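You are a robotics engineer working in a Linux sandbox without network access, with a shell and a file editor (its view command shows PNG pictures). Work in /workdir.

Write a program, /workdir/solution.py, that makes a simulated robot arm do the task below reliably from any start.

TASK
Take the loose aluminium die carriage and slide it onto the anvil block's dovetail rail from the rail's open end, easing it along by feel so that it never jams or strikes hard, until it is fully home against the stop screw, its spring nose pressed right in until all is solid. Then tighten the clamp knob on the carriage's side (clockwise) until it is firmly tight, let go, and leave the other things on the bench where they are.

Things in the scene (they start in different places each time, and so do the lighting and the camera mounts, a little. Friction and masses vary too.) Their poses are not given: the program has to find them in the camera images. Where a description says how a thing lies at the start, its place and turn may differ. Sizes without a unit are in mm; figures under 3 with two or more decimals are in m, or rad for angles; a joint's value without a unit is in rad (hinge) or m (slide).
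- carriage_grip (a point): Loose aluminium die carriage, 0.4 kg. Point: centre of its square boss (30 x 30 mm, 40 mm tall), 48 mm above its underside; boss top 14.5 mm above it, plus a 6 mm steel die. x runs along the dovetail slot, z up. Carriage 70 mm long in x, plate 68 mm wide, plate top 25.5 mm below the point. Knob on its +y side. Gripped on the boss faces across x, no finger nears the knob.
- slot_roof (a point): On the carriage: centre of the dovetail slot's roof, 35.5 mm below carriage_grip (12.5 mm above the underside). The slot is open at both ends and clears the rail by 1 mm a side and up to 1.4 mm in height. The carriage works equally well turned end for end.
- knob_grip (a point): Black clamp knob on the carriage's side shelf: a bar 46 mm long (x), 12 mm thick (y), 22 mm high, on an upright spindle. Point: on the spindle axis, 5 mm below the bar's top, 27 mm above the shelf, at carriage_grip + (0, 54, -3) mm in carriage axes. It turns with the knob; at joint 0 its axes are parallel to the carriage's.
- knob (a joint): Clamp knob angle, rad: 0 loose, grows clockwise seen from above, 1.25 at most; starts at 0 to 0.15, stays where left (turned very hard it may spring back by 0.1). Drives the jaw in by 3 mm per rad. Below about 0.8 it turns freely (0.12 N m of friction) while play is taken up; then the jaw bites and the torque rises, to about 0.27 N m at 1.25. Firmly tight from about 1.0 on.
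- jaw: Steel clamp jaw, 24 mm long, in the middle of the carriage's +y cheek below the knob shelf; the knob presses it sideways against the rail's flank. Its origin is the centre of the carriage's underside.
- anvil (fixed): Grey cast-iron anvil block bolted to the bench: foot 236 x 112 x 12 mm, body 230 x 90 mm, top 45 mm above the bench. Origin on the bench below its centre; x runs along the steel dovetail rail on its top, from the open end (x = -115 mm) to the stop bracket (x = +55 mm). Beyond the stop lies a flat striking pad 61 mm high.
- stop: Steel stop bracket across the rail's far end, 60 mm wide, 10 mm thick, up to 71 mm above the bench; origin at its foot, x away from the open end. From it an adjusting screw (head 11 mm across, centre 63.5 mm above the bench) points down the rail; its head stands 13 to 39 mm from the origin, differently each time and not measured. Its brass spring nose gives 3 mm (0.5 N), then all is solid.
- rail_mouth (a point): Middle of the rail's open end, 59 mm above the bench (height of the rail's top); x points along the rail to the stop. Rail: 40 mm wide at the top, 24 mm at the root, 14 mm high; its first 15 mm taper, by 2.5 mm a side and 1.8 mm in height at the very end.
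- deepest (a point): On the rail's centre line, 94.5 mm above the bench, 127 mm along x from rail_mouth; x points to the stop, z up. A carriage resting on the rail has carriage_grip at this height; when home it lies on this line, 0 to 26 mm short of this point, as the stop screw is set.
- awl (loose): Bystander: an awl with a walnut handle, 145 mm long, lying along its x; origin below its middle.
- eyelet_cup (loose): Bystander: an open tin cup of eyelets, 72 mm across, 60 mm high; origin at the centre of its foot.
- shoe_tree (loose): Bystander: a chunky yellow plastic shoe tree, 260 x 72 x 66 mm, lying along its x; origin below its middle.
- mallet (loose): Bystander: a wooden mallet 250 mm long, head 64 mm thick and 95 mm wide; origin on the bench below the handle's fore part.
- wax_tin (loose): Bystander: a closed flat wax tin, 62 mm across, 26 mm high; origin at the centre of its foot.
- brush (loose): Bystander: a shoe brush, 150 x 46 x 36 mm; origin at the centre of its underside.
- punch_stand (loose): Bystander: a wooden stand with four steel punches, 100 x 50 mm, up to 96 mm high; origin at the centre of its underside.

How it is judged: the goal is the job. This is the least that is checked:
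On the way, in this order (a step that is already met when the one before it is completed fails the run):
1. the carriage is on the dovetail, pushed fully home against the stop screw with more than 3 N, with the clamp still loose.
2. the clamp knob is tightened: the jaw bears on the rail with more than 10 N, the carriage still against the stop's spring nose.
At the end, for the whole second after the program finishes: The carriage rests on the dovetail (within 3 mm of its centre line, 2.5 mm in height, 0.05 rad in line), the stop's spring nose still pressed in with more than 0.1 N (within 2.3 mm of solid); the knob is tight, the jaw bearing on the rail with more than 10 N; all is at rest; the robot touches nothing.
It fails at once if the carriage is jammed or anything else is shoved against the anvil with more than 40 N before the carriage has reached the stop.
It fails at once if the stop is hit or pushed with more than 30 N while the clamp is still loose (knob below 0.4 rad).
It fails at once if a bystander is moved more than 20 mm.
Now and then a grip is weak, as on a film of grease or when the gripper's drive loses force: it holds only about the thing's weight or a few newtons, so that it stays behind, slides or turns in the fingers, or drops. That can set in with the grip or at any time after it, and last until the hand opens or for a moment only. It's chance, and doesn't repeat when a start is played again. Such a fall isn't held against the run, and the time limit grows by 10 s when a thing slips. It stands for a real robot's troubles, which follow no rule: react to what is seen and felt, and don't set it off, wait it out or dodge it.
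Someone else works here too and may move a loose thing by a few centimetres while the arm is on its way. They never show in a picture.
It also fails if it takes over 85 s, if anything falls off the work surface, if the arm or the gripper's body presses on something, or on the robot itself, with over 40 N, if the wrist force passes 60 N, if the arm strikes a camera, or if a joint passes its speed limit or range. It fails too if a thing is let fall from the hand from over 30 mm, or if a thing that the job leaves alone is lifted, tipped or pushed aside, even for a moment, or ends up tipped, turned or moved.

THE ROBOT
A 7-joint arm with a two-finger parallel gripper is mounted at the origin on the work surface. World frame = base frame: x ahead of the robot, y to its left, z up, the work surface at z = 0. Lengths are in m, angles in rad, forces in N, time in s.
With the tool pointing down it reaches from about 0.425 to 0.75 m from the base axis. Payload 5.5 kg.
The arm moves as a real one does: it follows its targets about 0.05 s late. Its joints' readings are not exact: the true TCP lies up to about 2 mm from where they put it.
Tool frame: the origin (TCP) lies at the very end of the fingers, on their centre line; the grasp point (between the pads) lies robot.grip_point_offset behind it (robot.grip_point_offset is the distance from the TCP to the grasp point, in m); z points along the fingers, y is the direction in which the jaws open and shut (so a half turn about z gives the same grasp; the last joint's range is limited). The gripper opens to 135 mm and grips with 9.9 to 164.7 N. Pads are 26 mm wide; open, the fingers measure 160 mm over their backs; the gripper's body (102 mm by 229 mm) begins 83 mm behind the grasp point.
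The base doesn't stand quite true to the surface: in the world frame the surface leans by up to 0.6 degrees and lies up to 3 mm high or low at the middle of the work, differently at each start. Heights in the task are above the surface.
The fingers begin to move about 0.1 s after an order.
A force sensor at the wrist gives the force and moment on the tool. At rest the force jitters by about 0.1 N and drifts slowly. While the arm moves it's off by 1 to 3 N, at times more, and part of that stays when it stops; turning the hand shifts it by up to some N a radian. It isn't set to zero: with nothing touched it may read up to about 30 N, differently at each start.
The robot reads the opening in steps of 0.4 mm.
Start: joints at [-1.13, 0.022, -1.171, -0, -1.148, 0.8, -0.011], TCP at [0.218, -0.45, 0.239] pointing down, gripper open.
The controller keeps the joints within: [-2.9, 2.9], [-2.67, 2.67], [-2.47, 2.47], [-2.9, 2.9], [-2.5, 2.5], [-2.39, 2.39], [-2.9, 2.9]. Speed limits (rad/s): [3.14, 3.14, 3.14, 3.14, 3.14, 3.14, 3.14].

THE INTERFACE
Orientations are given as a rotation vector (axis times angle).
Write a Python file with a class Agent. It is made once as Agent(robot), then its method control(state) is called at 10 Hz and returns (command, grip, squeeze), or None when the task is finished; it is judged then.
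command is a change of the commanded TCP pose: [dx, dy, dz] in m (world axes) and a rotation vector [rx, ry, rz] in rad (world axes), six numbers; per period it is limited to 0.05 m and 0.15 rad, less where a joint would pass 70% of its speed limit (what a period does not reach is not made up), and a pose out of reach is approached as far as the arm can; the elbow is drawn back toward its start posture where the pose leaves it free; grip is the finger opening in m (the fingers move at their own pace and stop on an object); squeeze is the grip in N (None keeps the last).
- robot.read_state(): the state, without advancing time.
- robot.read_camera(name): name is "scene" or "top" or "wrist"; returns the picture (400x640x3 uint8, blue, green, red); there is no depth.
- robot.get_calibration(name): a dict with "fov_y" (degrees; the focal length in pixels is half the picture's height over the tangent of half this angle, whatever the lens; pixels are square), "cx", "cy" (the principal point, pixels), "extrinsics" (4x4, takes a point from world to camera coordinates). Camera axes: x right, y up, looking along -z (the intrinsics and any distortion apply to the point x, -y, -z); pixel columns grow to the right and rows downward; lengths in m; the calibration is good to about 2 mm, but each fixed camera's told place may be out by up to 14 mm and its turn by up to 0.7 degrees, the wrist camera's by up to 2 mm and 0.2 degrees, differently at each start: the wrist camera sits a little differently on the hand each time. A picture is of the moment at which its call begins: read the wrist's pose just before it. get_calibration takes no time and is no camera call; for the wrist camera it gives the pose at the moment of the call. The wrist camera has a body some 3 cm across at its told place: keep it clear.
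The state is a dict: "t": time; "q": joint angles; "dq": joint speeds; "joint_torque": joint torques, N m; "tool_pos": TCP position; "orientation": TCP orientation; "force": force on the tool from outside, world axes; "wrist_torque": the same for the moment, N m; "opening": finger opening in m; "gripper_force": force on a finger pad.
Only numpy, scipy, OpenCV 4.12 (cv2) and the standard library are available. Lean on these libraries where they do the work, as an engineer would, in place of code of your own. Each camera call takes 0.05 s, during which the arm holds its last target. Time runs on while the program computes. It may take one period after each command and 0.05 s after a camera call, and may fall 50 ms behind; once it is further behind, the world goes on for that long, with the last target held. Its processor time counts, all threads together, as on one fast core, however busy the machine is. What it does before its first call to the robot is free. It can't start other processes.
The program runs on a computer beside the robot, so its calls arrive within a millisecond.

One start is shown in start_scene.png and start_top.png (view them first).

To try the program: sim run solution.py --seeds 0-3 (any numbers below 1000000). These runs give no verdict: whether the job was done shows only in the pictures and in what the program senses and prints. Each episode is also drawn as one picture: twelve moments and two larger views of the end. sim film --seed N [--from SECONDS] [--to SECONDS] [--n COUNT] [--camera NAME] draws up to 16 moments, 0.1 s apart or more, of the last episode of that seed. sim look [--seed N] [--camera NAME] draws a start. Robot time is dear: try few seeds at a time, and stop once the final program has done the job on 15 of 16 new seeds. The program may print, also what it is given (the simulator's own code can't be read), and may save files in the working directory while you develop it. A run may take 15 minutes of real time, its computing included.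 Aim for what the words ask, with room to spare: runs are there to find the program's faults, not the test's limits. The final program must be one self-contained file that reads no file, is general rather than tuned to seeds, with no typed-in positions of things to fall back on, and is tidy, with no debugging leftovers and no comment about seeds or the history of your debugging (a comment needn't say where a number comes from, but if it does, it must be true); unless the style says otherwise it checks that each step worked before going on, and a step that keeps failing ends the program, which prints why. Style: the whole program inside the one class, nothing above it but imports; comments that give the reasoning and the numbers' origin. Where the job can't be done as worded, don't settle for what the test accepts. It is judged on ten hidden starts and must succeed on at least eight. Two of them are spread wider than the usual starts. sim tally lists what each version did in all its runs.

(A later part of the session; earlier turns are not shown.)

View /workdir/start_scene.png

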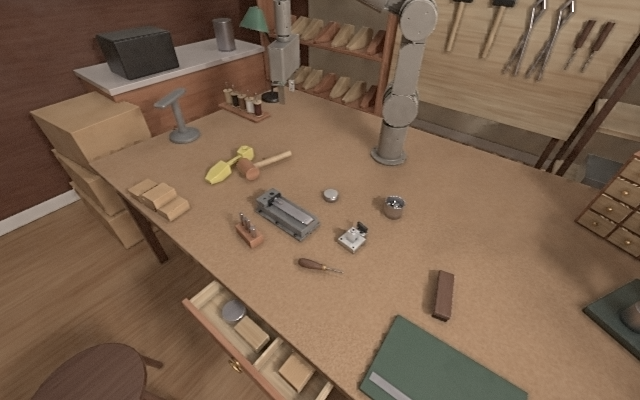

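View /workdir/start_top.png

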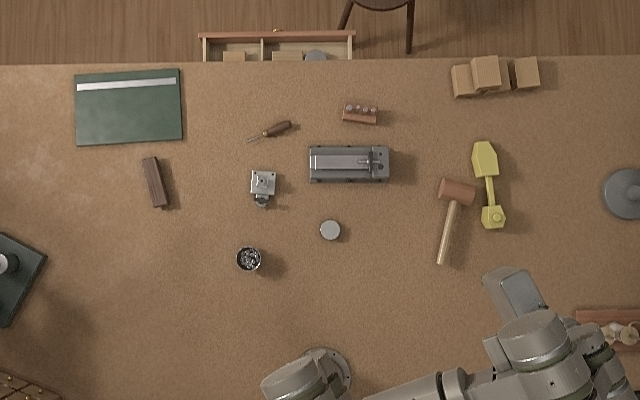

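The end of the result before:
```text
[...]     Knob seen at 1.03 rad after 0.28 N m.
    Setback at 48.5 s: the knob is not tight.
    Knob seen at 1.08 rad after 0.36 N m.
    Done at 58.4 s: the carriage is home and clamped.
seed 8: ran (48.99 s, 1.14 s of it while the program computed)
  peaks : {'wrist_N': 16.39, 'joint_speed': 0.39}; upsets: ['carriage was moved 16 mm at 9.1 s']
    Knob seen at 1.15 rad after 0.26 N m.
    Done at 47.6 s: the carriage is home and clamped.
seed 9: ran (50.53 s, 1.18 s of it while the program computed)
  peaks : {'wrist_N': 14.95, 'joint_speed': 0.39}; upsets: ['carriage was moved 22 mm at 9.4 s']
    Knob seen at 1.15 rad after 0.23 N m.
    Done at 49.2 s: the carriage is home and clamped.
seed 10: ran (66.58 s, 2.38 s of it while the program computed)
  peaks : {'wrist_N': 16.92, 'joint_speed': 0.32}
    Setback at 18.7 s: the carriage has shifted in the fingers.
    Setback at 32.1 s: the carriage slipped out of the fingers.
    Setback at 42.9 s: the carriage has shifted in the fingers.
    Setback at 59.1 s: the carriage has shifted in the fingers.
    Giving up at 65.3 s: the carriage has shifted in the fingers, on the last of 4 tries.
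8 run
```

```bash
cd /workdir; python3 show.py 3; cp m.png m3.png; echo; python3 show.py 7 | tail -9; cp v.png v7.png; echo; python3 show.py 10
```

View /workdir/v.png

View /workdir/m.png

View /workdir/m3.png

View /workdir/v7.png

```text
0.0 search [(array([ 0.46, -0.05]), -1.57, 0.91)]
0.0 search [(array([0.48, 0.29]), 0.42, 0.88)]
3.5 search [(array([ 0.46, -0.03]), -1.52, 0.86)]
3.5 fit measure_anvil [-0.71 -1.21 -0.    4.8 ] 0.96
touch -0.43
10.8 search [(array([0.47, 0.33]), -2.62, 0.73)]
10.8 fit look_for_carriage [-0.57  1.57  0.   -1.29] 0.93
14.9 search [(array([0.47, 0.33]), 0.52, 0.91)]
14.9 fit look_for_carriage [ 1.79 -0.02  0.   -8.66] 0.93
18.9 search [(array([0.47, 0.33]), 0.52, 0.86)]
18.9 fit look_for_carriage [ 0.22  0.06  0.   -5.27] 0.98
touch 1.31
23.5 fit pick_up [0.89 0.55 0.   2.84] 1.00
23.5 fit held_marks [ 0.01 -0.01  0.    4.27] 1.00
27.6 fit held_marks [ 0.37 -0.35  0.   -5.5 ] 0.88
marks [-0.65  0.58 -0.88  0.21]
27.6 fit carry_to_mouth [ 0.72  0.1   0.   -1.32] 1.00
46.4 fit look_at_knob [ 2.31 -0.54  0.    3.41] 1.00
46.4 fit knob_angle [ -0.14  -1.56  -0.   -67.03] 0.82
56.3 fit look_at_knob [ 1.29 -1.1   0.   -0.62] 1.00
56.3 fit knob_angle [-0.71 -0.82 -0.   98.49] 0.91
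0.0 measure_anvil; 3.5 settle_at; 6.1 touch_down; 7.7 measure_anvil; 8.3 look_for_carriage; 18.9 pick_up; 21.0 touch_down; 22.4 pick_up; 23.1 close_on; 23.5 carry_to_mouth; 27.6 settle_at; 29.0 glide; 41.7 glide; 42.4 glide; 42.9 let_go_at_home; 44.2 look_at_knob; 46.4 tighten_knob; 47.0 settle_at; 48.8 close_by_feel; 50.0 tighten_knob; 54.3 leave_knob; 55.2 look_at_knob; 56.3 ; 
38.0 fit look_at_knob [ 1.41 -0.44  0.   -2.46] 1.00
38.0 fit knob_angle [ 0.32 -0.47 -0.   94.4 ] 0.95
48.5 fit look_at_knob [-1.78 -1.01  0.   -5.52] 1.00
48.5 fit knob_angle [-0.33 -0.7  -0.   23.02] 0.64
50.6 fit look_at_knob [-0.03 -0.23  0.    1.91] 1.00
50.6 fit knob_angle [  0.24   0.53  -0.   -39.03] 0.68
58.4 fit look_at_knob [-1.83 -1.02  0.   -4.5 ] 1.00
58.4 fit knob_angle [ -0.41  -0.01  -0.   -26.85] 0.55
0.0 measure_anvil; 4.2 settle_at; 6.5 touch_down; 8.1 measure_anvil; 8.7 look_for_carriage; 11.4 pick_up; 13.5 touch_down; 15.2 pick_up; 15.9 close_on; 16.3 carry_to_mouth; 19.6 settle_at; 20.9 glide; 33.3 glide; 34.0 glide; 34.5 let_go_at_home; 35.8 look_at_knob; 38.0 tighten_knob; 38.6 settle_at; 40.5 close_by_feel; 41.6 tighten_knob; 46.5 leave_knob; 47.4 look_at_knob; 48.5 leave_knob; 48.8 look_at_knob; 50.6 tighten_knob; 52.0 settle_at; 53.8 close_by_feel; 55.2 tighten_knob; 56.4 leave_knob; 57.2 look_at_knob; 58.4 ; 
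0.0 search [(array([ 0.58, -0.08]), -1.78, 0.87)]
0.0 search [(array([0.51, 0.21]), -0.63, 0.87)]
3.9 search [(array([ 0.59, -0.09]), -1.78, 0.87)]
3.9 fit measure_anvil [ 0.29  1.59 -0.    7.82] 0.97
touch 1.68
9.7 search [(array([0.51, 0.21]), -0.73, 0.88)]
9.7 fit look_for_carriage [-0.67 -0.93  0.   30.7 ] 0.98
10.8 search [(array([0.51, 0.21]), -0.73, 0.87)]
10.8 fit look_for_carriage [-0.22 -0.22  0.   29.91] 1.00
touch 0.61
15.6 fit pick_up [ 2.51 -1.55 -0.    0.1 ] 0.88
15.6 fit held_marks [ 0.02  0.03 -0.    0.5 ] 0.88
18.7 fit held_marks [ 0.07  0.03 -0.    9.36] 1.00
marks [ 0.07  0.05 -0.05  1.39]
25.7 search [(array([0.52, 0.2 ]), -0.73, 0.86)]
25.7 fit look_for_carriage [-0.37 -1.7   0.   43.81] 1.00
26.9 search [(array([0.52, 0.2 ]), -0.73, 0.86)]
26.9 fit look_for_carriage [-0.01 -1.87  0.   40.09] 1.00
touch 0.61
31.6 fit pick_up [ 1.96 -1.55 -0.    3.91] 0.81
31.6 fit held_marks [ 0.17  0.12 -0.   11.82] 0.92
33.9 search [(array([0.52, 0.2 ]), -0.63, 0.87)]
33.9 fit look_for_carriage [ -1.35  -0.31   0.   -58.67] 1.00
35.0 search [(array([0.52, 0.2 ]), -0.73, 0.86)]
35.0 fit look_for_carriage [-0.07 -0.06  0.   45.89] 1.00
touch 0.61
39.8 fit pick_up [ 2.46 -1.55 -0.   -0.06] 0.88
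39.8 fit held_marks [ 0.04  0.06 -0.    0.09] 0.92
42.9 fit held_marks [ 0.05  0.07 -0.    9.75] 0.96
marks [ 0.12 -0.06  0.17  1.39]
50.1 search [(array([0.52, 0.2 ]), -0.63, 0.86)]
50.1 fit look_for_carriage [ -0.32   0.42   0.   -46.01] 1.00
51.2 search [(array([0.52, 0.2 ]), -0.63, 0.86)]
51.2 fit look_for_carriage [ -0.04  -0.02   0.   -44.76] 1.00
touch 0.61
56.0 fit pick_up [ 2.39 -1.46 -0.   -2.16] 0.96
56.0 fit held_marks [ 0.06  0.04 -0.   -3.54] 0.96
59.1 fit held_marks [-0.53  0.18  0.   -0.97] 1.00
marks [ 0.18 -1.01 -0.51  2.17]
0.0 measure_anvil; 3.9 settle_at; 6.3 touch_down; 7.5 measure_anvil; 8.1 look_for_carriage; 10.8 pick_up; 12.9 touch_down; 14.5 pick_up; 15.2 close_on; 15.6 carry_to_mouth; 18.7 set_down; 23.9 put_back; 24.8 look_for_carriage; 26.9 pick_up; 28.9 touch_down; 30.5 pick_up; 31.2 close_on; 31.6 carry_to_mouth; 32.1 put_back; 33.0 look_for_carriage; 35.0 pick_up; 37.1 touch_down; 38.7 pick_up; 39.4 close_on; 39.8 carry_to_mouth; 42.9 set_down; 48.3 put_back; 49.2 look_for_carriage; 51.2 pick_up; 53.3 touch_down; 54.9 pick_up; 55.6 close_on; 56.0 carry_to_mouth; 59.1 set_down; 64.4 put_back; 65.3 ;
```

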